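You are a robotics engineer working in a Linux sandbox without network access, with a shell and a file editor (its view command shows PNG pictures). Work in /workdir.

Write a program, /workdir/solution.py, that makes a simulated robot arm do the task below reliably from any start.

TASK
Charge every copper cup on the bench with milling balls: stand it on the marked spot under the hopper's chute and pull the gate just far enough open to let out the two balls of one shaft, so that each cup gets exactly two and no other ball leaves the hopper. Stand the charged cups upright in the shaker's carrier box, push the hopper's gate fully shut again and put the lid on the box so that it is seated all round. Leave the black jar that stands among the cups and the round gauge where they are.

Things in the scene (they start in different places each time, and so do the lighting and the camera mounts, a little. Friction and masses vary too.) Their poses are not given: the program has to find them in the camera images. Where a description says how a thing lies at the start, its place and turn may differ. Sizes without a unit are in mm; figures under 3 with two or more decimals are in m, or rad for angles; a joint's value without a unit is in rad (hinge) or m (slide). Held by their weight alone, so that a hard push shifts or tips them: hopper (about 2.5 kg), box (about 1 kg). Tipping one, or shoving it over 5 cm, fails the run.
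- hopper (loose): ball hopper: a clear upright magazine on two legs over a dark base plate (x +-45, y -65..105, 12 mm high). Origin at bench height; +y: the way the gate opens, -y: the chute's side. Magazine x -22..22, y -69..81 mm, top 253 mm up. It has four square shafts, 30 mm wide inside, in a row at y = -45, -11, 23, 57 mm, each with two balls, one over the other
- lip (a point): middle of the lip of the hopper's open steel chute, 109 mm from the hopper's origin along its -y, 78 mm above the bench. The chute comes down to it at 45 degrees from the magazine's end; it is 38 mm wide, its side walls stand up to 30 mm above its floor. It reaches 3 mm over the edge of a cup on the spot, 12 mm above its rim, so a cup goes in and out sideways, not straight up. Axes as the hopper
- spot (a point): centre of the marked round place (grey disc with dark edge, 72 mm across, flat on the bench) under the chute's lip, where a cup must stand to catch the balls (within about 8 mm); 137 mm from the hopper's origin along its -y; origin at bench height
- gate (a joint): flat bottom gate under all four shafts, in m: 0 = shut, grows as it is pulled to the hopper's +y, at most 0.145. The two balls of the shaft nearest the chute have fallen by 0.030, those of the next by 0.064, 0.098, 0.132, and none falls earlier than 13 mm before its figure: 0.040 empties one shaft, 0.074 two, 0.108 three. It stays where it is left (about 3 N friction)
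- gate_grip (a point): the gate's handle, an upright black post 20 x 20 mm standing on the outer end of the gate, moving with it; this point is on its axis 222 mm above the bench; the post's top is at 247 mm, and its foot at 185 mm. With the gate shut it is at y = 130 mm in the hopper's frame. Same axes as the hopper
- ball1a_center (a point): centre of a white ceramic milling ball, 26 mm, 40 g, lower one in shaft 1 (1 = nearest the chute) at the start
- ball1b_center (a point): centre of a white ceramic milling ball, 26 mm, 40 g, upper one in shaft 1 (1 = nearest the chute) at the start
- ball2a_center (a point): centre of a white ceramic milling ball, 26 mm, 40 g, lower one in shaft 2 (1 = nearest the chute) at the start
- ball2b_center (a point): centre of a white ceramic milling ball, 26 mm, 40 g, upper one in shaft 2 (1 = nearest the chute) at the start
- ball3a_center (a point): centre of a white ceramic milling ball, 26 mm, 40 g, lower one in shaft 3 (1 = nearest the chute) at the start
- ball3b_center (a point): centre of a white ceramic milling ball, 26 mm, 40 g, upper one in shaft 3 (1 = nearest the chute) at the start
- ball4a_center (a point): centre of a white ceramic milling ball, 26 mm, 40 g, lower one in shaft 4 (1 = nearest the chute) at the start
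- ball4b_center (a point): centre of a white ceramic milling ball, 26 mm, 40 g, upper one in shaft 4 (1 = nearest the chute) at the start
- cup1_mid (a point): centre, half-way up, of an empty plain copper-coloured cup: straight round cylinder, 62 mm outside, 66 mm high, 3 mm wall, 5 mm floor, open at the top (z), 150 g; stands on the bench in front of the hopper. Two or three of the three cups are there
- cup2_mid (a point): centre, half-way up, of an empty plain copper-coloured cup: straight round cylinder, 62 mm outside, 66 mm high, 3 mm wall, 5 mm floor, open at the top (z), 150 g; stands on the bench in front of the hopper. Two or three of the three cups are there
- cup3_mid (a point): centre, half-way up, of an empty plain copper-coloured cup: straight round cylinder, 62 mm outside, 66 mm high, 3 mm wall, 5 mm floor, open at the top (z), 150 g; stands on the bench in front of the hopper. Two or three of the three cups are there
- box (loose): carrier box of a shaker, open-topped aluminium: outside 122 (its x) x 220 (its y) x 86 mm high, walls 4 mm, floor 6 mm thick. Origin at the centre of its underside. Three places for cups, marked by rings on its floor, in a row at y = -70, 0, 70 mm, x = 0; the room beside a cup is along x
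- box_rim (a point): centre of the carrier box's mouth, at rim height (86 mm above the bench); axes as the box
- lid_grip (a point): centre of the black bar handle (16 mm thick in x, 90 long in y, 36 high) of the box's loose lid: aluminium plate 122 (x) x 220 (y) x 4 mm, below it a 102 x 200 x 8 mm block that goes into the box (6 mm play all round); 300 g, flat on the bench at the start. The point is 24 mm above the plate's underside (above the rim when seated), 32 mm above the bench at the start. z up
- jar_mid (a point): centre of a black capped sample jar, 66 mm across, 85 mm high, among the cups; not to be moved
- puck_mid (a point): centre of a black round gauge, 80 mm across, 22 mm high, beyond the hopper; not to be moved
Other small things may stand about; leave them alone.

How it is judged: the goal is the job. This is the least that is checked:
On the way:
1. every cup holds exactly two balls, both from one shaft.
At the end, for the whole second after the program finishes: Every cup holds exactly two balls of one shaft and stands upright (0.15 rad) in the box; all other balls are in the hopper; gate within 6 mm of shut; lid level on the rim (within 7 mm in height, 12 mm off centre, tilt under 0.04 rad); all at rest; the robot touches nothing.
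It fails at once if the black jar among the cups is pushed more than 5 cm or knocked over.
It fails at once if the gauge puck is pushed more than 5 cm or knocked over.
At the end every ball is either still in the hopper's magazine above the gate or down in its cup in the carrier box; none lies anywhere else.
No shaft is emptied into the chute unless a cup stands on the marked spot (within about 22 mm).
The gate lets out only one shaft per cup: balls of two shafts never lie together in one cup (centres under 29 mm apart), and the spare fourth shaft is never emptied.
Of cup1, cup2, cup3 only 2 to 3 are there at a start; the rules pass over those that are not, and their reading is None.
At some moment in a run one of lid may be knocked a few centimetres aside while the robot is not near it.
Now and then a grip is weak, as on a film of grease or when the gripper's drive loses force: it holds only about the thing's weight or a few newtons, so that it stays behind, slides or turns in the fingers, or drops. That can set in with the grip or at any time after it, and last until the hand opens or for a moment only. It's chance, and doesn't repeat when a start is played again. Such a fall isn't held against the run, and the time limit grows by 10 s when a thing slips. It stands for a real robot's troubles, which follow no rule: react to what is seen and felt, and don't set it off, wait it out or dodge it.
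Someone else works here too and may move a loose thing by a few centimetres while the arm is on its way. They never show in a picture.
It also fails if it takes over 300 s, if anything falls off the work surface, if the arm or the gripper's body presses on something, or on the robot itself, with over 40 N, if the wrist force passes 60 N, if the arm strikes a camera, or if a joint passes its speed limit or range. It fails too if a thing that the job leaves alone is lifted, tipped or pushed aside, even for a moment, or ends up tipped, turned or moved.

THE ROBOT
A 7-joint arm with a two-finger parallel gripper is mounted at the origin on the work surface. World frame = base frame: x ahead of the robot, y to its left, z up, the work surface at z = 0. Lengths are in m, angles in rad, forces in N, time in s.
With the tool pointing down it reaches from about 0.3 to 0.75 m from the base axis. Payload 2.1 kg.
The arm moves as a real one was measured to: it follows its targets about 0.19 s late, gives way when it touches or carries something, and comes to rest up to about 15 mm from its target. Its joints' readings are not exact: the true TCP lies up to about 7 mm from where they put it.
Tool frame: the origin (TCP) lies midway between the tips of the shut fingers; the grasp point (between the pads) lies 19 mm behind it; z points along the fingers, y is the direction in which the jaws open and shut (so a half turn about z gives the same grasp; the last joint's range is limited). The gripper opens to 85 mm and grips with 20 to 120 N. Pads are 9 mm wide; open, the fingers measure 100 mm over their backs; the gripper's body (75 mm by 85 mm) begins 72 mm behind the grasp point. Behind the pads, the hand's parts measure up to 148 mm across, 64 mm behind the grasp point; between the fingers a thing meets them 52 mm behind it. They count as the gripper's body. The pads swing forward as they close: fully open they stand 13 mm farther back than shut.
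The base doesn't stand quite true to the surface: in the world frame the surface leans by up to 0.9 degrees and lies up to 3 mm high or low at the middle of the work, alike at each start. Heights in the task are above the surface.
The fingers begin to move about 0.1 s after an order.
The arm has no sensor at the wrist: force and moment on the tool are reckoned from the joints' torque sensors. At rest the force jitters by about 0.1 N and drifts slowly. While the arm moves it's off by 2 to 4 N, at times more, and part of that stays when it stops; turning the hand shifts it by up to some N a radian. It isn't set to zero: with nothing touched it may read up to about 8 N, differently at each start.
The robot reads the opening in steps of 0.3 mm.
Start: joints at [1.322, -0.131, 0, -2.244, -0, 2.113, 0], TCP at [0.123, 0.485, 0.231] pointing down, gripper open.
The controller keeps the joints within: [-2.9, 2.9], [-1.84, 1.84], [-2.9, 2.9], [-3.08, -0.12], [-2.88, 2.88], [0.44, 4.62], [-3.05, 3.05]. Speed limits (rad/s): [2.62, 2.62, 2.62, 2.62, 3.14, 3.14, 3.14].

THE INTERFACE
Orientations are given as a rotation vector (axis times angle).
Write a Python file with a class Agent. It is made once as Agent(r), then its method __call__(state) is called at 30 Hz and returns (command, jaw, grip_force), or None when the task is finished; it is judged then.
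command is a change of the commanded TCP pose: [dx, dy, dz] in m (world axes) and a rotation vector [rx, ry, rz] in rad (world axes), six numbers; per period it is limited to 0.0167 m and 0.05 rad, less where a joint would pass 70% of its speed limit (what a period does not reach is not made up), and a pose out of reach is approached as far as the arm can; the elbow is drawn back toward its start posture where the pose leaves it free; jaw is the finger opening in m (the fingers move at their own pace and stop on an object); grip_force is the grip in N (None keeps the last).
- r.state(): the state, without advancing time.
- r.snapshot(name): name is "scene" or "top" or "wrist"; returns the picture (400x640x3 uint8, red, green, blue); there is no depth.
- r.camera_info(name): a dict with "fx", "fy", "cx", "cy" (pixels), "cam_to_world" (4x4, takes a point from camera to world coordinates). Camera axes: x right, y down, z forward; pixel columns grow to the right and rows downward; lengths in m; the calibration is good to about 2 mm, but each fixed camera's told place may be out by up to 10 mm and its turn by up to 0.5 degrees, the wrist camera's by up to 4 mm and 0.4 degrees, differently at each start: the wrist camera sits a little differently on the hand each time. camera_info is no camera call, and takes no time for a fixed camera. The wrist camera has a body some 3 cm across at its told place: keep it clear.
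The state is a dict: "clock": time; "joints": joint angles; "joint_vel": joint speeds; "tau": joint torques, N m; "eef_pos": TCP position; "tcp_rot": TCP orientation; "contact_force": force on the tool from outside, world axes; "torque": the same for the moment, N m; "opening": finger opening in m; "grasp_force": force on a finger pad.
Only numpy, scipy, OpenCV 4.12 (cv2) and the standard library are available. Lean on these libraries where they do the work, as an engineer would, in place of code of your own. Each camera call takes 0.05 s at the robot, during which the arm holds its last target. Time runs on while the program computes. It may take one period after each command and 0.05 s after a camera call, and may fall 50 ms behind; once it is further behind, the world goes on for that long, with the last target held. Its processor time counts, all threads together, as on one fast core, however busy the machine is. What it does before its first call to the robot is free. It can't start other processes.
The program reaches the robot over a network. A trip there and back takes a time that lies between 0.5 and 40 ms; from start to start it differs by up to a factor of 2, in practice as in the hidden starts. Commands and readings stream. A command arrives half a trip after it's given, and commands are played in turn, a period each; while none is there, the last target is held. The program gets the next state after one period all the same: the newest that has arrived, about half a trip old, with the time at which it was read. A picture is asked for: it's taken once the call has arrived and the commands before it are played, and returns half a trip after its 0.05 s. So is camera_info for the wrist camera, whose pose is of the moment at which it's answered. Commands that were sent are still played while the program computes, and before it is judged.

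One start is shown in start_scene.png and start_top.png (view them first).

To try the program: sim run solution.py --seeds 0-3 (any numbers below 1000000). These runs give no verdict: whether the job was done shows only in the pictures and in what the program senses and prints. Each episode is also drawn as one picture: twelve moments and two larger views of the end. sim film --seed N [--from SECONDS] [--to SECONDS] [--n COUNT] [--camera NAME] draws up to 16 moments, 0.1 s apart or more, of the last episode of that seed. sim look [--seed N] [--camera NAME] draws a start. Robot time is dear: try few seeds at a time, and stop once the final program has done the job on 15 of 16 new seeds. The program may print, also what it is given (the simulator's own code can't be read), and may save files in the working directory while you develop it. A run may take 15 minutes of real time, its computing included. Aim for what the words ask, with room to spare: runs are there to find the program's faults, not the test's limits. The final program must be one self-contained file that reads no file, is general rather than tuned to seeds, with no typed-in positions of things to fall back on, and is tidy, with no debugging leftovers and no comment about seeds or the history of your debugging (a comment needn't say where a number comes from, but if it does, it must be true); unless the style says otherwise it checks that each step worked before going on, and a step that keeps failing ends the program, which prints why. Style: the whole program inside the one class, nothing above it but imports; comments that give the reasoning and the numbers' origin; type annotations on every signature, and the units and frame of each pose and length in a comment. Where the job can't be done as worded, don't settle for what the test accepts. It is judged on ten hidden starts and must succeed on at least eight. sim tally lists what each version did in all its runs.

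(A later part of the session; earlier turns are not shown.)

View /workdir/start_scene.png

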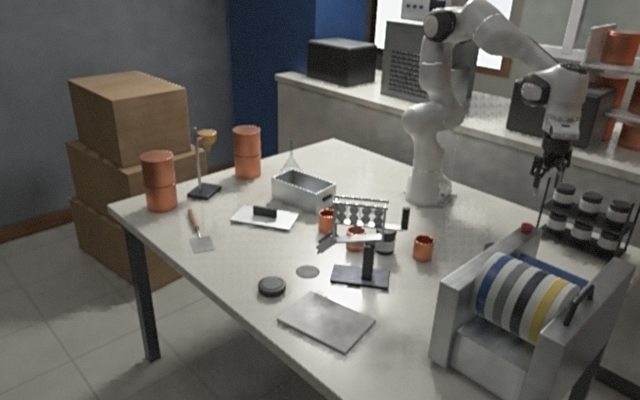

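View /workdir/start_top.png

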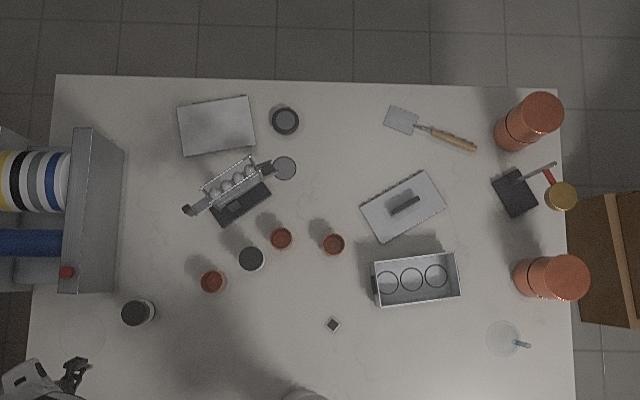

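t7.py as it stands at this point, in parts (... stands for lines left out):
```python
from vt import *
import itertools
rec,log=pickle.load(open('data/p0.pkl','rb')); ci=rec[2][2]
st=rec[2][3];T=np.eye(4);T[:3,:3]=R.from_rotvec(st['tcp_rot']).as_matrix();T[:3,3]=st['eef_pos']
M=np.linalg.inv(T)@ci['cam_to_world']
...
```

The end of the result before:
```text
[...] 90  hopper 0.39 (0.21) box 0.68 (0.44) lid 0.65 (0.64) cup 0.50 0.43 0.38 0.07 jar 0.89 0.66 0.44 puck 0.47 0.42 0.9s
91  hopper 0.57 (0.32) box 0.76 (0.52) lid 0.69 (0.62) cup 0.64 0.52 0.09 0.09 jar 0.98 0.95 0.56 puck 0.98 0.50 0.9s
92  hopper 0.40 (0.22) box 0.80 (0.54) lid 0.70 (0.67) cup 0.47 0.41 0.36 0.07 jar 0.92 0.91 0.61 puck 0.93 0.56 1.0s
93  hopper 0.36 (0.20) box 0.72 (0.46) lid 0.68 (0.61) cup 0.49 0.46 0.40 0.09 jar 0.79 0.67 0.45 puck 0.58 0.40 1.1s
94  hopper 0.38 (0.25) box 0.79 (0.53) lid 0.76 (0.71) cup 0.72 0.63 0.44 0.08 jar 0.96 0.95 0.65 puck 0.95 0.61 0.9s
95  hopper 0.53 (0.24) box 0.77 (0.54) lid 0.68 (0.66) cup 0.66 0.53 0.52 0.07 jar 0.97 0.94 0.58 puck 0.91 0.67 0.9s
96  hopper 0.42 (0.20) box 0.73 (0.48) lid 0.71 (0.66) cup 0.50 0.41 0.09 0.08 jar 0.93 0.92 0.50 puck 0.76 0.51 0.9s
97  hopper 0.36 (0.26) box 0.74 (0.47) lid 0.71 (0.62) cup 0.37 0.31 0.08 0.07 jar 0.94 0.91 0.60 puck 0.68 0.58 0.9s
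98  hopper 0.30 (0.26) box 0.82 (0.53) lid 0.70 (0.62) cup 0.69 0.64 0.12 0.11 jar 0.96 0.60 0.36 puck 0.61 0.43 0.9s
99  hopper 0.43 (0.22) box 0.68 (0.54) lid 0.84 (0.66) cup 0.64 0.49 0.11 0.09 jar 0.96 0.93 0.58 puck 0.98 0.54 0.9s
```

```bash
cd /workdir; cat > src/a_head.py <<'E'
from dataclasses import dataclass, replace
from itertools import product
from typing import Any, Generator, Iterable, NamedTuple, Optional

import cv2
import numpy as np
from scipy.spatial.transform import Rotation


class Agent:
    """Charges the cups under the hopper, stands them in the carrier box, shuts gate and lid.

    The top camera finds everything roughly. The wrist camera measures each thing again from
    close by just before it is used, and checks the result just after. Grasps and paths are
    chosen against a model of the hand and of all that stands about.

    Lengths are in m, angles in rad, forces in N, times in s. Frames:
      world  the robot's base frame; only the servo and the kinematics use it.
      bench  the world frame leaned so that the bench is z = 0; the default everywhere else.
      own    a thing's frame: the task's axes, with the origin in the middle of its underside.
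      tool   the task's tool frame, origin at the TCP.
    A "pose" is a 4x4 matrix into the bench frame. A "stance" is (x, y, z, yaw, lean) of the
    tool in the bench frame: the TCP, the heading of the tool's x axis, and how far the hand
    leans from upright toward that heading (a turn about the jaws' axis).
    """

    RATE = 30  # Hz
    # Bench frame to world frame, m. The lean is the same at each start; this is the mean of the
    # up axes that wrist pictures gave for the hopper and the box.
    BENCH = np.array([[1, 0, 0, 0], [0, 0.999895, 0.0145, 0], [0, -0.0145, 0.999895, 0],
                      [0, 0, 0, 1]])
    SPOT_Y = -0.137  # m, hopper frame
    POST_Y = 0.130  # m, hopper frame, gate shut
    GATE_STOPS = (0.040, 0.074, 0.108)  # m; each is about 10 mm from either way of going wrong
    BOX_FLOOR = 0.006  # m, bench frame
    LID_SEAT = 0.078  # m, bench frame: the rim's 86 mm less the lid's 8 mm block
    FULL_OPEN = 0.085  # m
    AMPLE = 0.016  # m of clearance, beyond which more is not worth a worse grasp
    SCANT = 0.002  # m of clearance, below which a move is not made

    class Mishap(Exception):
        """A step went wrong in a way that looking again and retrying may mend."""

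    class Failure(Exception):
        """The job cannot be carried on."""

E
cat > src/b_vision.py <<'E'
    # ------------------------------------------------------------------ the things

    class Part(NamedTuple):
        """A convex upright prism of a thing (own frame, m), and how its outline shows."""

        outline: np.ndarray  # corners (n, 2), anticlockwise
        low: float
        high: float
        kind: str  # "dark" inside, "copper" inside, an "edge" either way, or a dark "line"
        on_gate: bool = False  # moves along y with the hopper's gate

    class Solid(NamedTuple):
        """An upright block, or with a radius a cylinder, in a thing's own frame (m)."""

        x: float
        y: float
        half_x: float
        half_y: float
        low: float
        high: float
        radius: float = 0.0
        on_gate: bool = False

    @dataclass(eq=False)
    class Thing:
        """What is known of one thing on the bench."""

        kind: str
        pose: np.ndarray  # own frame to bench frame, m
        gate: float = 0.0  # m, the hopper only
        support: float = 0.0  # share of its outlines that the last picture bore out
        charged: bool = False  # a cup for which a shaft has been emptied

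        @property
        def xy(self) -> np.ndarray:
            """Place of the origin, bench frame, m."""
            return self.pose[:2, 3]

        @property
        def yaw(self) -> float:
            """Heading of the own x axis, bench frame, rad."""
            return float(np.arctan2(self.pose[1, 0], self.pose[0, 0]))

        def outward(self, points: Any) -> np.ndarray:
            """Points of the own frame in the bench frame, m."""
            return np.asarray(points) @ self.pose[:3, :3].T + self.pose[:3, 3]

        def inward(self, points: np.ndarray) -> np.ndarray:
            """Points of the bench frame in the own frame, m."""
            return (points - self.pose[:3, 3]) @ self.pose[:3, :3]

    @staticmethod
    def upright(place: Any, yaw: float = 0.0) -> np.ndarray:
        """The pose of a level thing at a place (bench frame, m)."""
        pose = np.eye(4)
        pose[:3, :3], pose[:3, 3] = Rotation.from_euler("z", yaw).as_matrix(), place
        return pose

    @staticmethod
    def oblong(half_x: float, half_y: float, y: float = 0.0) -> np.ndarray:
        """Corners of a rectangle about (0, y), m."""
        return np.array([(-1, -1), (1, -1), (1, 1), (-1, 1)]) * (half_x, half_y) + (0, y)

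    @staticmethod
    def circle(radius: float, y: float = 0.0, count: int = 40) -> np.ndarray:
        """Corners of a circle about (0, y), m."""
        angles = np.arange(count) * 2 * np.pi / count
        return np.c_[radius * np.cos(angles), y + radius * np.sin(angles)]

    def make_looks(self) -> dict:
        """The outlines of each kind of thing (own frame, m).

        The black parts have rounded edges and show about 1 mm smaller than the task's figures;
        their sizes here, and the rings', were fitted to wrist pictures.
        """
        part, oblong, circle = self.Part, self.oblong, self.circle
        return {
            "hopper": [part(oblong(0.0087, 0.0087, self.POST_Y), 0.186, 0.247, "dark", True),
                       part(oblong(0.044, 0.084, 0.020), 0.001, 0.011, "dark"),
                       part(circle(0.0343, self.SPOT_Y), 0.0, 0.0, "line")],
            "box": [part(oblong(0.061, 0.110), 0.086, 0.086, "edge"),
                    part(oblong(0.057, 0.106), 0.086, 0.086, "edge")]
            + [part(circle(0.0315, y), 0.006, 0.006, "line") for y in (-0.07, 0.0, 0.07)],
            "lid": [part(oblong(0.007, 0.0435), 0.015, 0.048, "dark"),
                    part(oblong(0.061, 0.110), 0.012, 0.012, "edge")],
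            "cup": [part(circle(0.0307), 0.001, 0.066, "copper")],
            "jar": [part(circle(0.032), 0.074, 0.085, "dark")],
            "puck": [part(circle(0.0385), 0.002, 0.021, "dark")],
            # The pads' dark faces with the hand fully open; their own frame is the tool frame.
            "pads": [part(oblong(0.004, 0.0005, y), -0.059, -0.015, "dark")
                     for y in (-0.0432, 0.0432)],
        }

    def make_shapes(self) -> dict:
        """The room that each kind of thing takes up (own frame, m).

        The task's figures, with the hopper's legs and chute walls and the box's handles read
        off wrist pictures. The chute is a stair of blocks (front y, low, high).
        """
        solid = self.Solid
        chute = ((-0.110, 0.077, 0.092), (-0.117, 0.092, 0.108), (-0.109, 0.108, 0.118),
                 (-0.099, 0.118, 0.128), (-0.089, 0.128, 0.140))
        return {
            "hopper": [solid(0, 0.020, 0.045, 0.085, 0, 0.012),  # base
                       solid(0, 0.038, 0.036, 0.018, 0.012, 0.124),  # legs
                       solid(0, 0.006, 0.023, 0.076, 0.114, 0.254),  # magazine
                       solid(0, 0.080, 0.017, 0.060, 0.180, 0.190, on_gate=True),  # gate
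                       solid(0, self.POST_Y, 0.010, 0.010, 0.185, 0.247, on_gate=True)]
            + [solid(0, (y - 0.069) / 2, 0.020, (-0.069 - y) / 2, low, high)
               for y, low, high in chute],
            "box": [solid(0.059 * s, 0, 0.002, 0.110, 0, 0.086) for s in (-1, 1)]
            + [solid(0, 0.108 * s, 0.061, 0.002, 0, 0.086) for s in (-1, 1)]
            + [solid(0, 0.115 * s, 0.025, 0.005, 0.055, 0.075) for s in (-1, 1)],
            "lid": [solid(0, 0, 0.061, 0.110, 0, 0.012), solid(0, 0, 0.008, 0.045, 0.012, 0.050)],
            "cup": [solid(0, 0, 0, 0, 0, 0.066, 0.031)],
            "jar": [solid(0, 0, 0, 0, 0, 0.085, 0.033)],
            "puck": [solid(0, 0, 0, 0, 0, 0.022, 0.040)],
            # Tall equipment takes up both ends of the bench, so the hand is fenced off from
            # them; the fence's own frame is the bench frame.
            "fence": [solid(0.63, 0.75, 0.30, 0.20, 0, 0.28), solid(0.55, -0.78, 0.40, 0.20, 0, 0.25)],
        }

    def solids(self, without: Iterable[Thing] = ()) -> np.ndarray:
        """The solids of all things but those named and the one held, one row each:
        x, y, yaw, half_x, half_y, low, high, radius (bench frame, m)."""
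        rows = []
        for thing in self.things:
            if thing is not self.held and thing not in without:
                for s in self.shapes[thing.kind]:
                    x, y, z = thing.outward((s.x, s.y + thing.gate * s.on_gate, 0))
                    rows.append((x, y, thing.yaw, s.half_x, s.half_y, z + s.low, z + s.high, s.radius))
        return np.array(rows, np.float32).reshape(-1, 8)

    # ------------------------------------------------------------------ pictures

    class View:
        """One picture with its camera, and the search for things' outlines in it."""

        def __init__(self, image: np.ndarray, info: dict, camera: np.ndarray) -> None:
            """camera: the camera's pose, m."""
            self.camera = camera
            self.focal = np.array([info["fx"], info["fy"]])
            self.centre = np.array([info["cx"], info["cy"]])
            self.rgb = cv2.GaussianBlur(image.astype(np.float32), (0, 0), 0.7)
            # The bench fills most of a picture, so the brighter half gives the light's tint and
            # strength. Both maps are scaled to make a clear edge a step of about 1.
            self.rgb /= np.percentile(self.rgb[::8, ::8].reshape(-1, 3), 60, axis=0)
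            self.grey = 1.6 * self.rgb.mean(axis=2)
            self.copper = 3.0 * (self.rgb[..., 0] - self.rgb[..., 1])
            self.clear = np.ones(image.shape[:2], np.uint8)  # 0 where the hand is in the way
            self.solids = np.zeros((0, 8))  # what else may hide things, as from Agent.solids

        def project(self, points: np.ndarray) -> np.ndarray:
            """Pixels of points (bench frame, m)."""
            local = (points - self.camera[:3, 3]) @ self.camera[:3, :3]
            return local[..., :2] / np.maximum(local[..., 2:], 0.02) * self.focal + self.centre

        @staticmethod
        def read(layer: np.ndarray, pixels: np.ndarray) -> np.ndarray:
            """A layer's values at a 2-D array of pixels; a mask reads 0 outside the picture."""
            border = cv2.BORDER_CONSTANT if layer.dtype == np.uint8 else cv2.BORDER_REPLICATE
            return cv2.remap(layer, pixels.astype(np.float32), None, cv2.INTER_LINEAR,
                             borderMode=border)

        def hide(self, mask: np.ndarray, outline: np.ndarray, low: float, high: float) -> None:
            """Clears mask over the picture of an upright prism (bench frame, m)."""
            corners = np.vstack([np.c_[outline, np.full(len(outline), z)] for z in (low, high)])
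            cv2.fillConvexPoly(mask, cv2.convexHull(self.project(corners).astype(np.int32)), 0)

        def in_sight(self, height: float) -> np.ndarray:
            """Mask of where something at this height (bench frame, m) is not hidden."""
            mask = self.clear.copy()
            for x, y, yaw, half_x, half_y, low, high, radius in self.solids:
                if high > height + 0.005 and low < self.camera[2, 3] - 0.03:
                    outline = (Agent.circle(radius + 0.001, count=16) if radius
                               else Agent.oblong(half_x + 0.001, half_y + 0.001))
                    turn = np.array([[np.cos(yaw), np.sin(yaw)], [-np.sin(yaw), np.cos(yaw)]])
                    self.hide(mask, outline @ turn + (x, y), max(low, height),
                              min(high, self.camera[2, 3] - 0.03))
            return mask

        @staticmethod
        def walk(corners: np.ndarray, gap: float) -> tuple:
            """Points about gap apart round a polygon, and the outward direction (rad) at each.

            Gap and corners share a unit. Columns after the first two are carried along.
            """
            loop = np.vstack([corners, corners[:1]])
            sides = np.diff(loop[:, :2], axis=0)
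            ends = np.r_[0, np.cumsum(np.linalg.norm(sides, axis=1))]
            count = int(np.clip(ends[-1] / gap, 8, 300))
            along = (np.arange(count) + 0.5) * ends[-1] / count
            side = sides[np.clip(np.searchsorted(ends, along) - 1, 0, len(sides) - 1)]
            points = np.column_stack([np.interp(along, ends, column) for column in loop.T])
            return points, np.arctan2(-side[:, 0], side[:, 1])

        def answer(self, grid: np.ndarray, kind: str, bins: int) -> np.ndarray:
            """For each of bins outward directions, how well an outline of this kind fits at
            each point of a level grid (bench frame, m): 1 at best, 0 on average in clutter."""
            pixels = self.project(grid)
            flat = self.read(-self.copper if kind == "copper" else self.grey, pixels)
            weight = self.read(self.in_sight(grid[0, 0, 2]), pixels).astype(np.float32)
            if kind == "dark":  # black shows at up to 0.55 of the bench's brightness (grey 0.9)
                weight *= np.clip(3.0 - 2.5 * cv2.erode(flat, np.ones((5, 5), np.uint8)), 0, 1)
            flat = cv2.GaussianBlur(flat, (0, 0), 0.7)
            if kind == "line":
                xx, yy, xy = (cv2.Sobel(flat, -1, dx, dy) for dx, dy in ((0, 2), (2, 0), (1, 1)))
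                size, angle = cv2.cartToPolar(xx - yy, 2 * xy)
                size, angle = size * (xx + yy > 0) / 0.8, angle / 2
            else:
                size, angle = cv2.cartToPolar(cv2.Sobel(flat, -1, 0, 1), cv2.Sobel(flat, -1, 1, 0))
                size /= 0.5 if kind == "edge" else 1.5
            ways = np.linspace(0, 2 * np.pi, bins, endpoint=False, dtype=np.float32)
            cos = np.cos(angle - ways[:, None, None])
            match = 2 * cos * cos - 1 if kind in ("edge", "line") else cos * cos * cos
            return np.minimum(size, 1) * weight * match

        def search(self, around: "Agent.Thing", parts: list, reach: tuple, yaws: Iterable[float],
                   step: float) -> tuple:
            """Scores a thing's level outlines at every place of a grid, for each yaw.

            The grid lies about the thing, with half-sizes reach and spacing step (m). Each
            outline is sought in the picture as unwarped onto the outline's own height, where a
            move of the thing is a plain shift. Returns the best score of each place, the yaw
            that gave it, and the places (bench frame, m).
            """
            outlines = [p.outline + (0, around.gate * p.on_gate) for p in parts]
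            pad = int(np.linalg.norm(np.vstack(outlines), axis=1).max() / step) + 2
            half = np.round(np.array(reach) / step).astype(int)
            axes = [np.arange(-n - pad, n + pad + 1) * step for n in half]
            grid = np.stack(np.meshgrid(*axes, [0.0], indexing="ij"), axis=-1)[:, :, 0]
            grid += around.pose[:3, 3]
            bins, samples, answers = 24, [], {}
            for part, outline in zip(parts, outlines):
                # A cup is copper all over, so its foot bounds it as much as its rim does.
                for z in {part.high, part.low if part.kind == "copper" else part.high}:
                    if (z, part.kind) not in answers:
                        answers[z, part.kind] = self.answer(grid + (0, 0, z), part.kind, bins)
                    samples.append((answers[z, part.kind], *self.walk(outline, 2.5 * step)))
            nx, ny = 2 * half + 1
            best, best_yaw = np.full((nx, ny), -np.inf, np.float32), np.zeros((nx, ny))
            for yaw in yaws:
                turn = Rotation.from_euler("z", yaw).as_matrix()[:2, :2]
                score = np.zeros((nx, ny), np.float32)
                for answer, points, normals in samples:
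                    shifts = np.round(points @ turn.T / step).astype(int) + pad
                    ways = np.round((normals + yaw) * bins / (2 * np.pi)).astype(int) % bins
                    for (i, j), way in zip(shifts.tolist(), ways.tolist()):
                        score += answer[way, i:i + nx, j:j + ny]
                best_yaw[score > best] = yaw
                best = np.maximum(best, score)
            return best / sum(len(s[1]) for s in samples), best_yaw, grid[pad:-pad, pad:-pad]

        def edges(self, thing: "Agent.Thing", parts: list, masks: list, span: int) -> tuple:
            """Looks span pixels to either side of a thing's expected outlines for real ones.

            Returns, per sample in sight: its point (own frame with the gate shut, m), whether
            it rides on the gate, its normal in the picture, and the pixel found (NaN if none).
            """
            rows, steps = [], np.arange(-span - 3, span + 3.1, 0.5)
            for part, mask in zip(parts, masks):
                corners = np.vstack([np.c_[part.outline, np.full(len(part.outline), z)]
                                     for z in (part.low, part.high)])
                pulled = (0, thing.gate * part.on_gate, 0)
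                pixels = self.project(thing.outward(corners + pulled))
                hull = cv2.convexHull(pixels.astype(np.float32), returnPoints=False)[:, 0]
                points, ways = self.walk(np.c_[pixels[hull], corners[hull]], 3.0)
                points, normals = points[:, 2:], np.c_[np.cos(ways), np.sin(ways)]
                pixels = self.project(thing.outward(points + pulled))
                layer = -self.copper if part.kind == "copper" else self.grey
                cut = self.read(layer, pixels[:, None] + steps[:, None] * normals[:, None])
                if part.kind == "line":
                    strength = np.minimum(cut[:, :-10], cut[:, 10:]) - cut[:, 5:-5]
                else:
                    strength = cut[:, 7:-3] - cut[:, 3:-7]
                    strength = 2 * np.abs(strength) if part.kind == "edge" else strength
                left, middle, right = strength[:, :-2], strength[:, 1:-1], strength[:, 2:]
                offsets = steps[6:-6]
                # Of the peaks, take the strongest, with a liking for the near ones.
                peak = (middle >= left) & (middle >= right) & (middle > 0.12)
                merit = peak * np.minimum(middle, 0.8) * (1 - 0.5 * np.abs(offsets) / span)
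                pick = np.arange(len(points)), merit.argmax(axis=1)
                bend = np.minimum(left[pick] - 2 * middle[pick] + right[pick], -1e-6)
                shift = offsets[pick[1]] + 0.25 * (left[pick] - right[pick]) / bend
                found = pixels + np.where(merit[pick] > 0, shift, np.nan)[:, None] * normals
                seen = self.read(mask, pixels[None])[0] > 0
                rows.append(np.c_[points, np.full(len(points), part.on_gate), normals, found][seen])
            table = np.vstack(rows)
            return table[:, :3], table[:, 3], table[:, 4:6], table[:, 6:]

        def fit(self, start: "Agent.Thing", parts: list, freedom: tuple,
                spans: tuple = (5, 3, 2)) -> "Agent.Thing":
            """Moves a thing until its outlines lie on the picture's (robust Gauss-Newton).

            freedom: how far start may be off (one sigma) along its own x, y, z (m), about
            them (rad), and in the gate (m).
            """
            def moved(change: np.ndarray) -> "Agent.Thing":
                shift = np.eye(4)
                shift[:3, :3] = Rotation.from_rotvec(change[3:6]).as_matrix()
                shift[:3, 3] = change[:3]
                return replace(start, pose=start.pose @ shift, gate=start.gate + change[6])

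            def misses(change: np.ndarray) -> np.ndarray:
                there = moved(change)
                pixels = self.project(there.outward(points + np.outer(on_gate, (0, there.gate, 0))))
                return np.nan_to_num(((pixels - found) * normals).sum(axis=1), nan=1e3)

            masks = [self.in_sight(start.pose[2, 3] + part.high) for part in parts]
            change, prior = np.zeros(7), 1 / np.maximum(freedom, 1e-6) ** 2
            for span in spans:
                points, on_gate, normals, found = self.edges(moved(change), parts, masks, span)
                miss = misses(change)
                slope = np.column_stack([misses(change + d) - miss for d in np.eye(7) * 1e-5]) / 1e-5
                update = np.zeros(7)
                for _ in range(5):
                    # Neighbouring samples err alike, so each counts as a 2 pixel reading only.
                    weight = 0.25 / (1 + ((miss + slope @ update) / (0.35 * span)) ** 2) ** 2
                    update = -np.linalg.solve((slope.T * weight) @ slope + np.diag(prior),
                                              slope.T @ (weight * miss) + prior * change)
                change = change + update
            # A thing can slide along its long sides and still match most samples, so the
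            # support is that of the worst direction; and a sliver proves nothing, so at least
            # 10 samples' worth is asked for in each.
            across = (normals @ Agent.circle(1.0, count=16).T) ** 2
            share = across[np.abs(misses(change)) < 1.5].sum(axis=0) / np.maximum(across.sum(axis=0), 10)
            return replace(moved(change), support=float(share.min()))

E
cat > src/c_plan.py <<'E'
    # ------------------------------------------------------------------ the arm and the hand

    @staticmethod
    def tools(stances: np.ndarray) -> np.ndarray:
        """The tool's poses (n, 4, 4) for stances (n, 5), m."""
        stances = np.atleast_2d(stances)
        poses = np.tile(np.eye(4), (len(stances), 1, 1))
        angles = np.c_[stances[:, 3:], np.full(len(stances), np.pi)]
        poses[:, :3, :3], poses[:, :3, 3] = Rotation.from_euler("ZYX", angles).as_matrix(), stances[:, :3]
        return poses

    @staticmethod
    def twist(goal: np.ndarray, now: np.ndarray) -> np.ndarray:
        """Shift (m) and rotation vector from one 4x4 matrix to another, in their parent frame."""
        turn = Rotation.from_matrix(goal[:3, :3] @ now[:3, :3].T)
        return np.r_[goal[:3, 3] - now[:3, 3], turn.as_rotvec()]

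    @staticmethod
    def shifted(matrix: np.ndarray, twist: np.ndarray) -> np.ndarray:
        """A 4x4 matrix moved by a twist (m, rad) given in its parent frame."""
        result = matrix.copy()
        result[:3, :3] = Rotation.from_rotvec(twist[3:]).as_matrix() @ matrix[:3, :3]
        result[:3, 3] += twist[:3]
        return result

    @staticmethod
    def links(joints: np.ndarray) -> np.ndarray:
        """Frames of the 7 joints and of the tool in the world frame, m.

        Franka's published DH table, which gives the robot's own readings with the TCP 298 mm
        along the last axis.
        """
        frames, frame = [], np.eye(4)
        for a, d, twist, angle in zip((0, 0, 0, 0.0825, -0.0825, 0, 0.088, 0),
                                      (0.333, 0, 0.316, 0, 0.384, 0, 0, 0.298),
                                      (0, -1, 1, 1, -1, 1, 1, 0), (*joints, 0)):
            c, s, flat = np.cos(angle), np.sin(angle), 1 - abs(twist)
            frame = frame @ np.array([[c, -s, 0, a], [s * flat, c * flat, -twist, -d * twist],
                                      [s * twist, c * twist, flat, d * flat], [0, 0, 0, 1]])
            frames.append(frame)
        return np.array(frames)

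    @staticmethod
    def jacobian(frames: np.ndarray, point: np.ndarray) -> np.ndarray:
        """6x7 Jacobian of a point on the tool (world frame, m)."""
        axes = frames[:7, :3, 2]
        return np.vstack([np.cross(axes, point - frames[:7, :3, 3]).T, axes.T])

    def reachable(self, stance: np.ndarray, solids: np.ndarray) -> bool:
        """Whether the arm takes a stance in comfort, with its wrist clear of the solids.

        The controller draws joint 3 back to zero, so it is held there. The limits keep the
        wrist off the upper arm (joint 4), away from its singular postures (joints 4, 5, 6),
        and the last joint 0.25 rad inside its range.
        """
        goal, free = self.BENCH @ self.tools(stance)[0], [0, 1, 3, 4, 5, 6]
        bearing = np.arctan2(stance[1], stance[0])
        joints = np.array([bearing, 0.2, 0, -2.2, 0, 2.4, bearing - stance[3]])
        for _ in range(25):
            frames = self.links(joints)
            error = self.twist(goal, frames[7])
            if np.abs(error).max() < 1e-3:
                break
            step = np.linalg.lstsq(self.jacobian(frames, frames[7, :3, 3])[:, free], error)[0]
            joints[free] += step / max(1, np.abs(step).max() / 0.4)
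        else:
            return False
        if not (-2.9 < joints[3] < -0.7 and abs(joints[4]) < 1.2 and joints[5] < 3.0
                and abs(joints[6]) < 2.8):
            return False
        # Joint 6's housing: about 55 mm in radius and 130 mm to either side.
        wrist = frames[5, :3, 3] + np.outer((-0.075, 0, 0.075), frames[5, :3, 2])
        return bool(self.distances(wrist, solids).min() > 0.065)

    @classmethod
    def hand(cls, opening: float) -> np.ndarray:
        """Spheres (x, y, z, radius; tool frame, m) that fill the hand at an opening (m).

        Read off top-camera pictures of the hand held level; worked here in mm.
        """
        pad = 500 * opening
        tip = np.sqrt(57.15 ** 2 - (pad - 5) ** 2) - 56.9  # the pads swing on 57 mm links
        side = [(0, pad + 3.5, tip - z, 5) for z in (4, 11, 18, 25)]
        side += [(0, pad + 6, tip - z, 7.5) for z in (30, 38, 46, 54)]
        for x, u in product((-1, 1), np.linspace(0, 1, 4)):
            side += [(6 * x, pad + 26 + u * (36 - pad), tip - 68 - u * 48, 8),  # outer link
                     (12 * x, pad + 6 + u * (6 - pad), tip - 65 - u * (52 + tip), 8)]  # inner link
        side += [(0, pad + 15, tip - 66, 10), (7, 14, -103, 13), (-7, 14, -103, 13), (0, 26, -125, 19)]
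        body = [(x, y, -153, 12) for x, y in cls.circle(26, count=10)]
        body += [(x, y, -213, 15) for x, y in cls.circle(30, count=10)]
        body += [(0, 0, -178, 38), (0, 0, -245, 46), (0, 0, -290, 46), (0, 0, -335, 46),
                 (55, 18, -218, 22), (56, 48, -215, 20), (60, 68, -213, 16),  # boss on the last link
                 (-74, 11, -172, 20)]  # camera
        return np.vstack([side, np.multiply(side, (1, -1, 1, 1)), body]) / 1000

    def load(self, kind: str, hold: np.ndarray) -> np.ndarray:
        """Spheres (tool frame, m) round the outside of a carried cup or lid.

        hold: the thing's own frame in the tool frame, m.
        """
        if kind == "cup":
            own = [(x, y, z, 0.003) for z in (0.003, 0.023, 0.043, 0.063)
                   for x, y in self.circle(0.028, count=20)]
        else:
            own = [(x, y, 0.006, 0.006) for size in ((0.055, 0.104), (0.02, 0.07))
                   for x, y in self.View.walk(self.oblong(*size), 0.012)[0]]
        own = np.array(own)
        return np.c_[own[:, :3] @ hold[:3, :3].T + hold[:3, 3], own[:, 3]]

    # ------------------------------------------------------------------ planning

    class Grip(NamedTuple):
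        """How a kind of thing is held, m."""

        height: float  # of the held point on the thing's axis, own frame
        depth: float  # of that point behind the TCP, tool frame
        width: float
        openings: tuple  # to come and go with, the roomiest first

    # A cup is held by its top 25 mm, so that the knuckles stay above the box's rim and the
    # chute; its weight then hangs below the pads. The lid's tips end 12 mm above its plate.
    GRIPS = {"cup": Grip(0.055, 0.023, 0.062, (0.085, 0.073)),
             "lid": Grip(0.040, 0.016, 0.016, (0.050,))}
    # The first lean clears the chute and points the wrist camera straight down into the cup.
    LEANS = (0.26, -0.26, 0.44, -0.44, 0.12, -0.12, 0.61, -0.61, 0.78, -0.78)

    class Site(NamedTuple):
        """How to take a thing from a place, or leave it there."""

        stance: np.ndarray  # with the thing at the place
        opening: float  # m
        empty_way: list  # shifts of the stance (bench frame, m) that take the open hand out
        laden_way: list  # the same with the thing in the hand
        merit: float  # m: the least clearance, less the dislikes

    @staticmethod
    def distances(points: np.ndarray, solids: np.ndarray) -> np.ndarray:
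        """Signed distance of each point (bench frame, m) from the nearest solid, m."""
        points = points.astype(np.float32)
        flat = points.reshape(-1, 3)
        low_corner, high_corner = flat.min(axis=0) - 0.1, flat.max(axis=0) + 0.1
        least = np.full(points.shape[:-1], 0.1, np.float32)
        for x, y, yaw, half_x, half_y, low, high, radius in solids:
            size = np.hypot(half_x, half_y) + radius
            if (low_corner[:2] - size > (x, y)).any() or (high_corner[:2] + size < (x, y)).any():
                continue
            dx, dy, c, s = points[..., 0] - x, points[..., 1] - y, np.cos(yaw), np.sin(yaw)
            u, v = np.abs(c * dx + s * dy) - half_x, np.abs(c * dy - s * dx) - half_y
            side = (np.hypot(np.maximum(u, 0), np.maximum(v, 0))
                    + np.minimum(np.maximum(u, v), 0) - radius)
            up = np.maximum(low - points[..., 2], points[..., 2] - high)
            least = np.minimum(least, np.hypot(np.maximum(side, 0), np.maximum(up, 0))
                               + np.minimum(np.maximum(side, up), 0))
        return least

    def clearance(self, stances: np.ndarray, spheres: np.ndarray, solids: np.ndarray) -> np.ndarray:
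        """For each stance, the gap (m) between spheres of the tool frame and the solids."""
        poses = self.tools(stances)
        points = spheres[:, :3] @ poses[:, :3, :3].transpose(0, 2, 1) + poses[:, None, :3, 3]
        return (self.distances(points, solids) - spheres[:, 3]).min(axis=1)

    @staticmethod
    def along(stance: np.ndarray, way: Iterable[Any]) -> list:
        """The stances of a way, given as shifts (bench frame, m) of one stance."""
        return [stance + np.r_[shift, 0, 0] for shift in way]

    def best_way(self, stance: np.ndarray, ways: list, bodies: list, solids: np.ndarray,
                 enough: float) -> tuple:
        """The first of the ways out that has enough clearance (m), else the roomiest.

        A way must end where the hand can rise freely above everything. bodies: pairs of
        spheres (tool frame, m) and the clearance (m) that is added to theirs.
        """
        best = (-np.inf, ways[0])
        for way in ways:
            stops = [stance, *self.along(stance, [*way, (*way[-1][:2], 0.28)])]
            path = np.vstack([np.linspace(a, b, int(np.linalg.norm(b - a) / 0.012) + 2)
                              for a, b in zip(stops, stops[1:])])
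            gap = min(self.clearance(path, spheres, solids).min() + bonus for spheres, bonus in bodies)
            if gap > best[0] + 0.001:
                best = (gap, way)
            if best[0] >= enough - 0.001:
                break
        return best

    def plan_site(self, thing: Thing, place: np.ndarray, leans: Iterable[float], liked_yaw: float,
                  yaws: Optional[Iterable[float]] = None, ignore: Iterable[Thing] = ()
                  ) -> Optional[Site]:
        """The best grasp of a cup or the lid standing at a place (a pose, m), if there is one.

        The same plan serves to fetch the thing from there and to bring it there. All yaws are
        tried unless some are given. If the thing is in the hand, it stays as it is held.
        """
        grip, solids = self.GRIPS[thing.kind], self.solids([thing, *ignore])
        held_at = (0, 0, -grip.depth)
        if thing is self.held:
            held_at = (self.hold @ (0, 0, grip.height, 1))[:3]
        yaws = liked_yaw + np.arange(24) * np.pi / 12 if yaws is None else np.array(yaws)
        bearing = np.arctan2(place[1, 3], place[0, 3])
        yaws = (yaws - bearing + np.pi) % (2 * np.pi) - np.pi + bearing
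        stances = np.array([(0, 0, 0, yaw, lean) for lean in leans for yaw in yaws])
        stances[:, :3] = (place @ (0, 0, grip.height, 1))[:3] - self.tools(stances)[:, :3, :3] @ held_at
        # Dislikes are weighed in metres of clearance: for a long turn, an odd lean, narrow jaws.
        dislike = (0.001 * np.abs(stances[:, 3] - liked_yaw) + 0.002 * (stances[:, 4] < 0)
                   + 0.01 * np.abs(np.abs(stances[:, 4]) - self.LEANS[0]))
        options = []
        for rank, opening in enumerate(grip.openings):
            gaps = np.minimum(self.clearance(stances, self.hand(opening), solids), self.AMPLE)
            options += [(gap - cost - 0.004 * rank, gap, opening, stance)
                        for gap, cost, stance in zip(gaps, dislike, stances) if gap > self.SCANT]
        lift = 0.004  # a third of the 12 mm between a cup's rim and the chute's lip
        best, tried = None, 0
        for bound, gap, opening, stance in sorted(options, key=lambda option: -option[0]):
            if tried == 12 or (best and best.merit >= bound - 0.002):
                break
            if not self.reachable(stance, solids):
                continue
            tried += 1
            yaw, lean = stance[3:]
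            slants = [lean, 0] + [np.copysign(s, lean) for s in (0.7, 1.05, 1.4)]
            empty_ways = [[length * np.array([np.sin(s) * np.cos(yaw), np.sin(s) * np.sin(yaw), np.cos(s)])]
                          for length, s in product((0.075, 0.12), slants)]
            away = yaw + np.pi * (lean < 0)
            laden_ways = [[(0, 0, 0.02)]] + [
                [(0, 0, lift)] + [(length * np.cos(away + turn), length * np.sin(away + turn), z)
                                  for z in (lift, 0.02)]
                for length, turn in product((0.03, 0.06, 0.11), (0, 0.6, -0.6, 1.2, -1.2, 1.7, -1.7))]
            load = self.load(thing.kind, np.linalg.inv(self.tools(stance)[0]) @ place)
            # The thing may stand closer to others than is ample; its way need be no roomier.
            tight = max(0.0, self.AMPLE - self.clearance(stance, load, solids)[0])
            laden = [(self.hand(grip.width), 0.0), (load, tight)]
            room, empty_way = self.best_way(stance, empty_ways, [(self.hand(opening), 0.0)], solids, gap)
            room = min(room, gap)
            if room > self.SCANT:
                laden_room, laden_way = self.best_way(stance, laden_ways, laden, solids, room)
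                room = min(room, laden_room)
                if room > self.SCANT and (not best or bound - gap + room > best.merit):
                    best = self.Site(stance, opening, empty_way, laden_way, bound - gap + room)
        return best

    def timed(self, stops: list, speed: float, blend: float) -> np.ndarray:
        """Stances, one per period, from the present one through the stops.

        Each leg is a minimum-jerk move with a peak of speed (m/s), 1.1 rad/s and 1.2 m/s^2 at
        most, and overlaps the last by the share blend of the shorter one's time.
        """
        legs = np.diff([self.stance, *stops], axis=0)
        legs = legs[np.abs(legs).max(axis=1) > 1e-4]
        if not len(legs):
            return np.array(stops[-1:])
        lengths, turns = np.linalg.norm(legs[:, :3], axis=1), np.linalg.norm(legs[:, 3:], axis=1)
        times = np.maximum.reduce([1.875 * lengths / speed, 1.875 * turns / 1.1,
                                   np.sqrt(5.8 * lengths / 1.2), np.full(len(legs), 0.25)])
        starts = np.r_[0, np.cumsum(times[:-1] - blend * np.minimum(times[:-1], times[1:]))]
        clock = np.arange(1, np.ceil((starts + times).max() * self.RATE) + 1) / self.RATE
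        u = np.clip((clock[:, None] - starts) / times, 0, 1)
        return self.stance + (u ** 3 * (10 - 15 * u + 6 * u * u)) @ legs

    def route(self, goal: np.ndarray) -> np.ndarray:
        """The lowest up-across-down path to a stance that keeps clear of everything.

        30 mm are kept in the open, where the arm is fast and things may have been shifted;
        near the ends, as much as the ends themselves have.
        """
        solids, spheres = self.solids(), self.hand(self.state["opening"])
        if self.held:
            spheres = np.vstack([spheres, self.load(self.held.kind, self.hold)])
        ends = np.array([self.stance, goal])
        end_gaps = self.clearance(ends, spheres, solids)
        lowest = ends[:, 2].max()
        heights = [lowest] + [z for z in np.arange(0.10, 0.39, 0.035) if z > lowest]
        best = (-np.inf, None)
        for blend, z in [(0.5, z) for z in heights] + [(0.1, z) for z in heights]:
            path = self.timed([np.r_[end[:2], z, end[3:]] for end in ends] + [goal], 0.38, blend)
            probes = path[::2]
            off_ends = np.linalg.norm(probes[:, None, :2] - ends[:, :2], axis=2)
            wanted = (np.minimum(end_gaps, self.AMPLE) - 0.004 + 0.25 * off_ends).min(axis=1)
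            spare = (self.clearance(probes, spheres, solids) - np.minimum(wanted, 0.03)).min()
            if spare > best[0]:
                best = (spare, path)
            if spare >= 0:
                break
        return best[1]

E
cat > src/d_move.py <<'E'
    # ------------------------------------------------------------------ moving

    def __init__(self, r: Any) -> None:
        self.robot = r
        self.looks, self.shapes = self.make_looks(), self.make_shapes()
        self.things = [self.Thing("fence", np.eye(4))]
        self.held: Optional[Agent.Thing] = None
        self.hold = np.eye(4)  # the held thing's own frame in the tool frame, m
        self.jaw, self.squeeze = self.FULL_OPEN, 20.0  # m, N
        self.yielding = False  # the hand is on something fixed: the servo does not wind up
        self.shafts_emptied = 0
        self.gate_zero: Optional[float] = None  # m, what the pictures make of the shut gate
        self.state = r.state()
        tool = self.measured()
        self.stance = np.r_[tool[:3, 3], np.arctan2(tool[1, 0], tool[0, 0]), 0.0]  # wanted now
        self.commanded = self.expected = self.BENCH @ tool  # tool frame to world frame, m
        self.history = [self.commanded] * 4
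        self.integral = np.zeros(6)  # world frame, m and rad
        self.job = self.run()

    def __call__(self, state: dict) -> Optional[tuple]:
        self.state = state
        try:
            next(self.job)
        except StopIteration:
            return None
        except self.Failure as failure:
            print(f"Stopped: {failure}")
            return None
        return self.servo(), self.jaw, self.squeeze

    def measured(self) -> np.ndarray:
        """The tool's pose by the joints' readings, m."""
        world = self.shifted(np.eye(4), np.r_[self.state["eef_pos"], self.state["tcp_rot"]])
        return np.linalg.inv(self.BENCH) @ world

    def servo(self) -> np.ndarray:
        """The command (world frame, m and rad) that brings the arm to the wanted stance.

        Left alone the arm sticks up to 15 mm short, because of friction in its joints. So the
        command is offset by a PID term, and by what its springs need to overcome 70% of that
        friction. Springs (Nm/rad; N/m at the flange) and friction (Nm) are from a fit to
        logged moves; the gains were tuned on a simulation of that fit.
        """
        wanted = self.BENCH @ self.tools(self.stance)[0]
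        # The error is taken against where an arm with the usual lag would be by now.
        advance = 0.25 * self.twist(self.history[-3], self.expected)
        self.expected = self.shifted(self.expected, advance)
        velocity = self.twist(wanted, self.history[-1]) * self.RATE
        self.history = self.history[1:] + [wanted]
        error = self.twist(self.expected, self.BENCH @ self.measured())
        frames = self.links(self.state["joints"])
        at_tcp = self.jacobian(frames, frames[7, :3, 3])
        at_flange = self.jacobian(frames, frames[6] [:3, 3] + 0.107 * frames[6, :3, 2])
        springs = (np.diag([40, 30, 50, 25, 35, 25, 10])
                   + (at_flange.T * (750, 750, 750, 15, 15, 15)) @ at_flange)
        urge = np.clip(np.linalg.pinv(at_tcp) @ (error + 0.1 * velocity) / 0.003, -1, 1)
        friction = 0.7 * np.array([0.35, 1.75, 0.4, 1.45, 1.0, 0.55, 0.37]) * urge
        if not self.yielding:
            limit = np.repeat([0.02, 0.08], 3)
            self.integral = np.clip(self.integral + 2.5 * error / self.RATE, -limit, limit)
        offset = (error + self.integral + 0.08 * (advance * self.RATE - at_tcp @ self.state["joint_vel"])
                  + at_tcp @ np.linalg.solve(springs, friction))
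        command = self.twist(self.shifted(wanted, offset), self.commanded)
        command /= max(1, np.linalg.norm(command[:3]) / 0.0165, np.linalg.norm(command[3:]) / 0.049)
        self.commanded = self.shifted(self.commanded, command)
        return command

    def tick(self) -> Generator:
        """Lets one period pass, and notices if what was held has left the hand."""
        yield
        if self.held:
            self.held.pose = self.measured() @ self.hold
            if self.state["opening"] < self.GRIPS[self.held.kind].width - 0.007:
                raise self.Mishap(f"the {self.held.kind} slipped out of the hand")

    def wait(self, seconds: float) -> Generator:
        for _ in range(round(seconds * self.RATE)):
            yield from self.tick()

    def settle(self, tolerance: float = 0.001) -> Generator:
        """Waits, 1.5 s at most, until the TCP is at rest within tolerance (m) of the stance."""
        recent = []
        for _ in range(round(1.5 * self.RATE)):
            yield from self.tick()
            error = self.twist(self.tools(self.stance)[0], self.measured()) * np.repeat([1, 0.2], 3)
            recent = recent[-3:] + [error]
            if (len(recent) == 4 and np.abs(error).max() < tolerance
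                    and np.abs(error - recent[0]).max() < 0.0008):
                return

    def follow(self, path: np.ndarray, guard: float) -> Generator:
        """Runs along a path of stances; backs off if the force changes by over guard (N)."""
        calm, recent = self.state["contact_force"], []
        for index, stance in enumerate(path):
            self.stance = stance
            yield from self.tick()
            recent = recent[-2:] + [np.linalg.norm(self.state["contact_force"] - calm)]
            if min(recent) > guard:
                # The arm lags some 7 periods, so the touch lies that far back along the path.
                yield from self.follow(self.timed([path[max(0, index - 14)]], 0.3, 0), np.inf)
                raise self.Mishap(f"the hand ran into something ({recent[-1]:.0f} N)")

    def glide(self, stops: list, speed: float = 0.13) -> Generator:
        """A slow, guarded move through stances, at speed (m/s) at most."""
        yield from self.follow(self.timed(stops, speed, 0.25), 12.0)

    def travel(self, goal: np.ndarray) -> Generator:
        """A fast move to a stance, over whatever is in between."""
        yield from self.follow(self.route(goal), 20.0)

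    def open_hand(self, opening: float) -> Generator:
        """Moves the empty fingers to an opening (m)."""
        self.held, self.jaw = None, opening
        for _ in range(2 * self.RATE):
            if abs(self.state["opening"] - opening) < 0.0015:
                return
            yield from self.tick()
        raise self.Mishap("the fingers are blocked")

    def close_hand(self, width: float, force: float) -> Generator:
        """Grips with a force (N) something of a known width (m)."""
        self.jaw, self.squeeze, self.yielding = 0.0, force, True
        recent = []
        for _ in range(2 * self.RATE):
            yield from self.tick()
            recent = recent[-7:] + [self.state["opening"]]
            if len(recent) == 8 and np.ptp(recent[2:]) < 0.0005:
                break
        if abs(recent[-1] - width) > 0.004:
            raise self.Mishap(f"the fingers shut to {recent[-1]:.3f} m instead of {width:.3f} m")

    def touch_down(self, floor: float) -> Generator:
        """Lowers the held thing until it stands; returns by how much (m) that was above the
        TCP height floor (bench frame, m), at which it should."""
        forces = []
        for _ in range(4):
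            yield from self.tick()
            forces.append(self.state["contact_force"][2])
        calm, start = np.mean(forces), self.integral.copy()
        for _ in range(3 * self.RATE):
            self.stance = self.stance - (0, 0, 0.016 / self.RATE, 0, 0)
            yield from self.tick()
            forces = forces[-1:] + [self.state["contact_force"][2]]
            height = self.measured()[2, 3]
            if min(forces) > calm + 5.0 or height < floor - 0.012:
                break
        # Take the pressure off, or the hand would spring down as it lets go.
        self.stance[2], self.integral, self.yielding = height, start, True
        yield from self.wait(0.15)
        return height - floor

E
cat > src/e_find.py <<'E'
    # ------------------------------------------------------------------ finding things

    def all_of(self, kind: str) -> list:
        return [thing for thing in self.things if thing.kind == kind]

    def spot(self) -> np.ndarray:
        """The marked spot, bench frame, m."""
        return self.hopper.outward((0, self.SPOT_Y, 0))

    def in_box(self, thing: Thing) -> bool:
        return bool((np.abs(self.box.inward(thing.pose[:3, 3])[:2]) < (0.04, 0.09)).all())

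    def top_view(self) -> View:
        """A picture from the top camera, with its place mended as far as is known."""
        image, info = self.robot.snapshot("top"), self.robot.camera_info("top")
        camera = np.linalg.inv(self.BENCH) @ info["cam_to_world"]
        camera[:2, 3] += self.top_shift
        return self.View(image, info, camera)

    def calibrate(self) -> None:
        """Finds how the wrist camera really sits (tool frame, m) from where the pads show.

        The pads are where the work is done, so a shift that puts them right also takes up
        most of the camera's small turn.
        """
        image, info = self.robot.snapshot("wrist"), self.robot.camera_info("wrist")
        self.told_mount = np.linalg.inv(self.BENCH @ self.measured()) @ info["cam_to_world"]
        view = self.View(image, info, self.told_mount)
        fits = [view.fit(self.Thing("pads", self.upright((x, y, 0))), self.looks["pads"],
                         (0.005, 0.005, 0.003, 0, 0, 0, 0), (6, 4, 2, 2))
                for x, y in product((-0.002, 0.002), repeat=2)]
        pads = max(fits, key=lambda fit: fit.support)
        self.mount = self.told_mount
        if pads.support > 0.6:
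            self.mount = np.linalg.inv(pads.pose) @ self.told_mount

    def look(self) -> Generator:
        """Comes to rest and returns a wrist picture with the hand masked out."""
        yield from self.settle(0.005)
        image, info = self.robot.snapshot("wrist"), self.robot.camera_info("wrist")
        tool = np.linalg.inv(self.BENCH) @ info["cam_to_world"] @ np.linalg.inv(self.told_mount)
        view = self.View(image, info, tool @ self.mount)
        for *centre, radius in self.hand(self.state["opening"]):
            if centre[2] > -0.115:
                point = (tool @ (*centre, 1))[:3]
                depth = (point - view.camera[:3, 3]) @ view.camera[:3, 2]
                cv2.circle(view.clear, view.project(point).astype(int).tolist(),
                           int(view.focal[0] * radius / depth) + 5, 0, -1)
        if self.held:
            self.check_hold(view, tool)
        return view

    def check_hold(self, view: View, tool: np.ndarray) -> None:
        """Measures how the held thing sits in the hand (tool: its pose, m), then masks it."""
        thing = self.held
        thing.pose = tool @ self.hold
        fits = [view.fit(replace(thing, pose=self.shifted(thing.pose, np.array([0, 0, -drop, 0, 0, 0]))),
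                         self.looks[thing.kind], (0.003, 0.003, 0.005, 0.01, 0.01, 0.02, 0), (7, 4, 2))
                for drop in (0, 0.008, 0.016)]
        best = max(fits, key=lambda fit: fit.support)
        self.hold = np.linalg.inv(tool) @ best.pose
        thing.pose, thing.support = best.pose, best.support
        grip = self.GRIPS[thing.kind]
        slid = np.linalg.norm((self.hold @ (0, 0, grip.height, 1))[:3] + (0, 0, grip.depth))
        if best.support < 0.35 or slid > 0.010:
            raise self.Mishap(f"the {thing.kind} has slid in the hand")
        for part in self.looks[thing.kind]:
            outline = thing.outward(np.c_[1.05 * part.outline, np.zeros(len(part.outline))])
            view.hide(view.clear, outline[:, :2], *(thing.pose[2, 3] + np.array([part.low, part.high])))

    def room_for(self, thing: Thing, places: np.ndarray) -> np.ndarray:
        """Which places (bench frame, m) a thing could be at, given where the others are."""
        others = [other for other in self.things if other.kind in ("hopper", "box", "lid")]
        if thing in others:
            return np.ones(places.shape[:-1], bool)
        # Only half the radius is asked for, as the others' places are not exact either.
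        solids = self.solids([thing] + [t for t in others if t.kind != "hopper"])
        return self.distances(places + (0, 0, 0.01), solids) > 0.015

    def find(self, view: View, thing: Thing, reach: float = 0.05) -> bool:
        """Seeks a thing within reach (m) of its known place, and notes where it is if found."""
        parts, turns = self.looks[thing.kind], [0.0]
        if thing.kind in ("hopper", "box", "lid"):
            turns = np.arange(-12, 13) * 0.025
        # The hopper and the box hide parts of themselves.
        view.solids = self.solids([] if thing.kind in ("hopper", "box") else [thing])
        height = 0.0
        if thing.kind in ("cup", "lid") and self.in_box(thing):
            height = self.BOX_FLOOR if thing.kind == "cup" else self.LID_SEAT
        start = replace(thing, pose=self.upright((*thing.xy, height), thing.yaw))
        score, yaws, places = view.search(start, parts, (reach, reach), np.add(turns, thing.yaw), 0.002)
        best = np.unravel_index(np.where(self.room_for(thing, places), score, -1).argmax(), score.shape)
        freedom = (0.005, 0.005, 0.003, 0.004, 0.004, 0.03, 0.004)
        stayed = view.fit(start, parts, freedom)
        moved = view.fit(replace(start, pose=self.upright(places[best], yaws[best])), parts, freedom)
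        # It takes better evidence to believe that a thing has moved.
        far = np.linalg.norm(moved.xy - thing.xy) > 0.012
        fit = moved if moved.support > stayed.support + 0.1 * far else stayed
        if fit.support < 0.4:
            return False
        thing.pose = self.upright(fit.pose[:3, 3], fit.yaw)
        thing.gate, thing.support = fit.gate, fit.support
        return True

    def measure(self, *things: Thing) -> Generator:
        """Takes a wrist picture, in which these things must be found; returns the picture.

        The small things beside the first are measured too, since the joints' errors cancel
        only between things seen in the same picture.
        """
        view = yield from self.look()
        for thing in things:
            if not self.find(view, thing):
                raise self.Mishap(f"the {thing.kind} is not to be seen where it was")
        for other in self.things:
            if (other.kind in ("cup", "jar", "puck", "lid") and other not in (*things, self.held)
                    and np.linalg.norm(other.xy - self.stance[:2]) < 0.2):
                self.find(view, other, 0.04 if other.kind in ("cup", "lid") else 0.012)
        return view

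    def count_balls(self, view: View, cup: Thing) -> Optional[int]:
        """The balls in a cup, from the white share of the level through their centres; None if
        too little of that is in sight. One ball covers (13 / 28)^2 = 0.22 of it."""
        level = np.array([(x, y, 0.018) for x, y in product(np.arange(-28, 29) / 1000, repeat=2)
                          if np.hypot(x, y) < 0.028])
        points = cup.outward(level)
        eye = cup.inward(view.camera[:3, 3])
        at_rim = level + (eye - level) * (0.066 - 0.018) / (eye[2] - 0.018)
        view.solids = self.solids([cup])
        pixels = view.project(points)[None]
        seen = ((np.linalg.norm(at_rim[:, :2], axis=1) < 0.027)
                & (view.read(view.in_sight(cup.pose[2, 3] + 0.066), pixels)[0] > 0))
        if seen.mean() < 0.6:
            return None
        red, green, _ = view.read(view.rgb, pixels)[0].T
        return round(float((green > 0.75 * red)[seen].sum() / len(level) / 0.2))

    def discover(self, view: View, kind: str, least: float, most: int) -> None:
        """Adds up to most things of a kind that score least or more anywhere in reach."""
        parts = self.looks[kind]
        # The hopper's chute points to the box's side; the box and lid repeat after a half turn.
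        yaws = np.arange(-1.57, 1.57, 0.05) if kind in ("hopper", "box", "lid") else [0.0]
        view.solids = np.zeros((0, 8))
        middle = self.Thing(kind, self.upright((0.55, 0, 0)))
        score, yaws, places = view.search(middle, parts, (0.33, 0.5), yaws, 0.003)
        for _ in range(most):
            for other in self.things[1:]:
                gap = 0.09 if other.kind in ("box", "lid") and kind in ("box", "lid") else 0.05
                score[np.linalg.norm(places[..., :2] - other.xy, axis=-1) < gap] = -1
                if other.kind == "hopper" and kind in ("jar", "puck"):  # the spot looks alike
                    score[np.linalg.norm(places - self.spot(), axis=-1) < 0.025] = -1
            best = np.unravel_index(score.argmax(), score.shape)
            if score[best] >= least:
                self.things.append(self.Thing(kind, self.upright(places[best], yaws[best]),
                                              support=float(score[best])))

    def take_stock(self, view: View) -> None:
        """Finds all things in the first picture from the top.

        Each least score lies below what the real things got in trials. A second jar stands at
        the edge of the work area, and is avoided too.
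        """
        for kind, least, most in (("box", 0.45, 1), ("hopper", 0.2, 1), ("lid", 0.45, 1),
                                  ("cup", 0.19, 3), ("puck", 0.5, 1), ("jar", 0.55, 2)):
            self.discover(view, kind, least, most)
            if kind != "puck" and not self.all_of(kind):
                raise self.Failure(f"no {kind} is to be seen")
            if kind in ("box", "hopper", "lid"):
                setattr(self, kind, self.things[-1])

    def survey(self) -> Generator:
        """Finds everything from the top, then again with the wrist camera.

        The top camera's told pose can put things 25 mm off, but all alike; the wrist picture
        gives that shift, which then also mends the things that it does not show.
        """
        self.top_shift = np.zeros(2)  # bench frame, m
        self.overview = self.top_view()
        self.calibrate()
        self.take_stock(self.overview)
        middle = np.mean([self.spot()[:2], *(cup.xy for cup in self.all_of("cup"))], axis=0)
        # 0.36 m clears the hopper by 0.1 m; upright, the camera looks about 70 mm ahead.
        above = np.array([np.clip(middle[0] - 0.01, 0.42, 0.6), middle[1], 0.36, 0, 0])
        yield from self.follow(self.timed([np.r_[self.stance[:2], above[2], self.stance[3:]], above],
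                                          0.38, 0.5), 20.0)
        view = yield from self.look()
        things = self.things[1:]
        before = [thing.pose.copy() for thing in things]
        shifts = [thing.xy - pose[:2, 3] for thing, pose in zip(things, before)
                  if self.find(view, thing, 0.04)]
        if not shifts:
            raise self.Failure("the wrist camera does not show what the top camera did")
        self.top_shift = np.median(shifts, axis=0)
        self.overview.camera[:2, 3] += self.top_shift
        for thing, pose in zip(things, before):
            thing.pose = self.shifted(pose, np.r_[self.top_shift, 0, 0, 0, 0])
        self.clutter = self.find_clutter(self.overview)
        for thing in things:
            self.find(view, thing, 0.015)

    def find_clutter(self, view: View) -> np.ndarray:
        """Low blocks (as from solids) wherever a top picture has edges of no known thing."""
        view.solids = self.solids(self.all_of("fence"))
        unknown = cv2.erode(view.in_sight(-0.01), np.ones((11, 11), np.uint8))
        slope = cv2.magnitude(cv2.Sobel(view.grey, -1, 1, 0), cv2.Sobel(view.grey, -1, 0, 1))
        marks = cv2.dilate(((slope > 0.7) * unknown).astype(np.uint8), np.ones((5, 5), np.uint8))
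        grid = np.stack(np.meshgrid(np.arange(0.24, 0.9, 0.015), np.arange(-0.55, 0.55, 0.015), [0.0]),
                        axis=-1)[:, :, 0]
        return np.array([(x, y, 0, 0.005, 0.005, 0, 0.03, 0)
                         for x, y, _ in grid[view.read(marks, view.project(grid)) > 0]],
                        np.float32).reshape(-1, 8)

E
cat > src/f_task.py <<'E'
    # ------------------------------------------------------------------ handling

    def pick(self, thing: Thing, plan: Any) -> Generator:
        """Takes up a cup or the lid; plan() gives the Site for where it is known to stand."""
        site = plan()
        for _ in range(4):
            if not site:
                raise self.Mishap(f"there is no room to grasp the {thing.kind}")
            standoff = self.along(site.stance, site.empty_way)[0]
            self.jaw = site.opening
            yield from self.travel(standoff)
            view = yield from self.measure(thing)
            site = plan()
            if site and np.abs(self.along(site.stance, site.empty_way)[0] - standoff).max() < 0.012:
                break
        else:
            raise self.Mishap(f"the {thing.kind} does not stay where it was seen")
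        if thing.kind == "cup":
            self.check_charge(view, thing)
        yield from self.open_hand(site.opening)
        yield from self.glide([*self.along(site.stance, site.empty_way), site.stance])
        yield from self.settle(0.0015)
        grip = self.GRIPS[thing.kind]
        yield from self.close_hand(grip.width, 60.0)
        # The fingers have centred the thing between them.
        self.hold = np.linalg.inv(self.measured()) @ thing.pose
        self.hold[1, 3] -= (self.hold @ (0, 0, grip.height, 1))[1]
        self.held, self.yielding = thing, False
        yield from self.glide(self.along(site.stance, site.laden_way))
        yield from self.look()

    def put(self, site: Site, leeway: float) -> Generator:
        """Sets the held thing down at a site, lets go and draws back.

        If it meets something more than leeway (m) too high, it is lifted again instead.
        """
        thing = self.held
        stops = self.along(site.stance, [*site.laden_way[::-1], (0, 0, 0.004)])
        if len(site.laden_way) == 1:
            stops[-1][2] += 0.002
        yield from self.travel(stops[0])
        yield from self.glide(stops[1:], 0.08)
        yield from self.settle(0.0012)
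        too_high = yield from self.touch_down(site.stance[2])
        if too_high > leeway:
            self.yielding = False
            yield from self.glide(stops[::-1])
            raise self.Mishap(f"the {thing.kind} came down {too_high:.3f} m too high")
        yield from self.open_hand(site.opening)
        self.yielding = False
        thing.pose = self.upright(thing.pose[:3, 3], thing.yaw)
        yield from self.glide(self.along(self.stance, site.empty_way), 0.2)

    def check_charge(self, view: View, cup: Thing) -> None:
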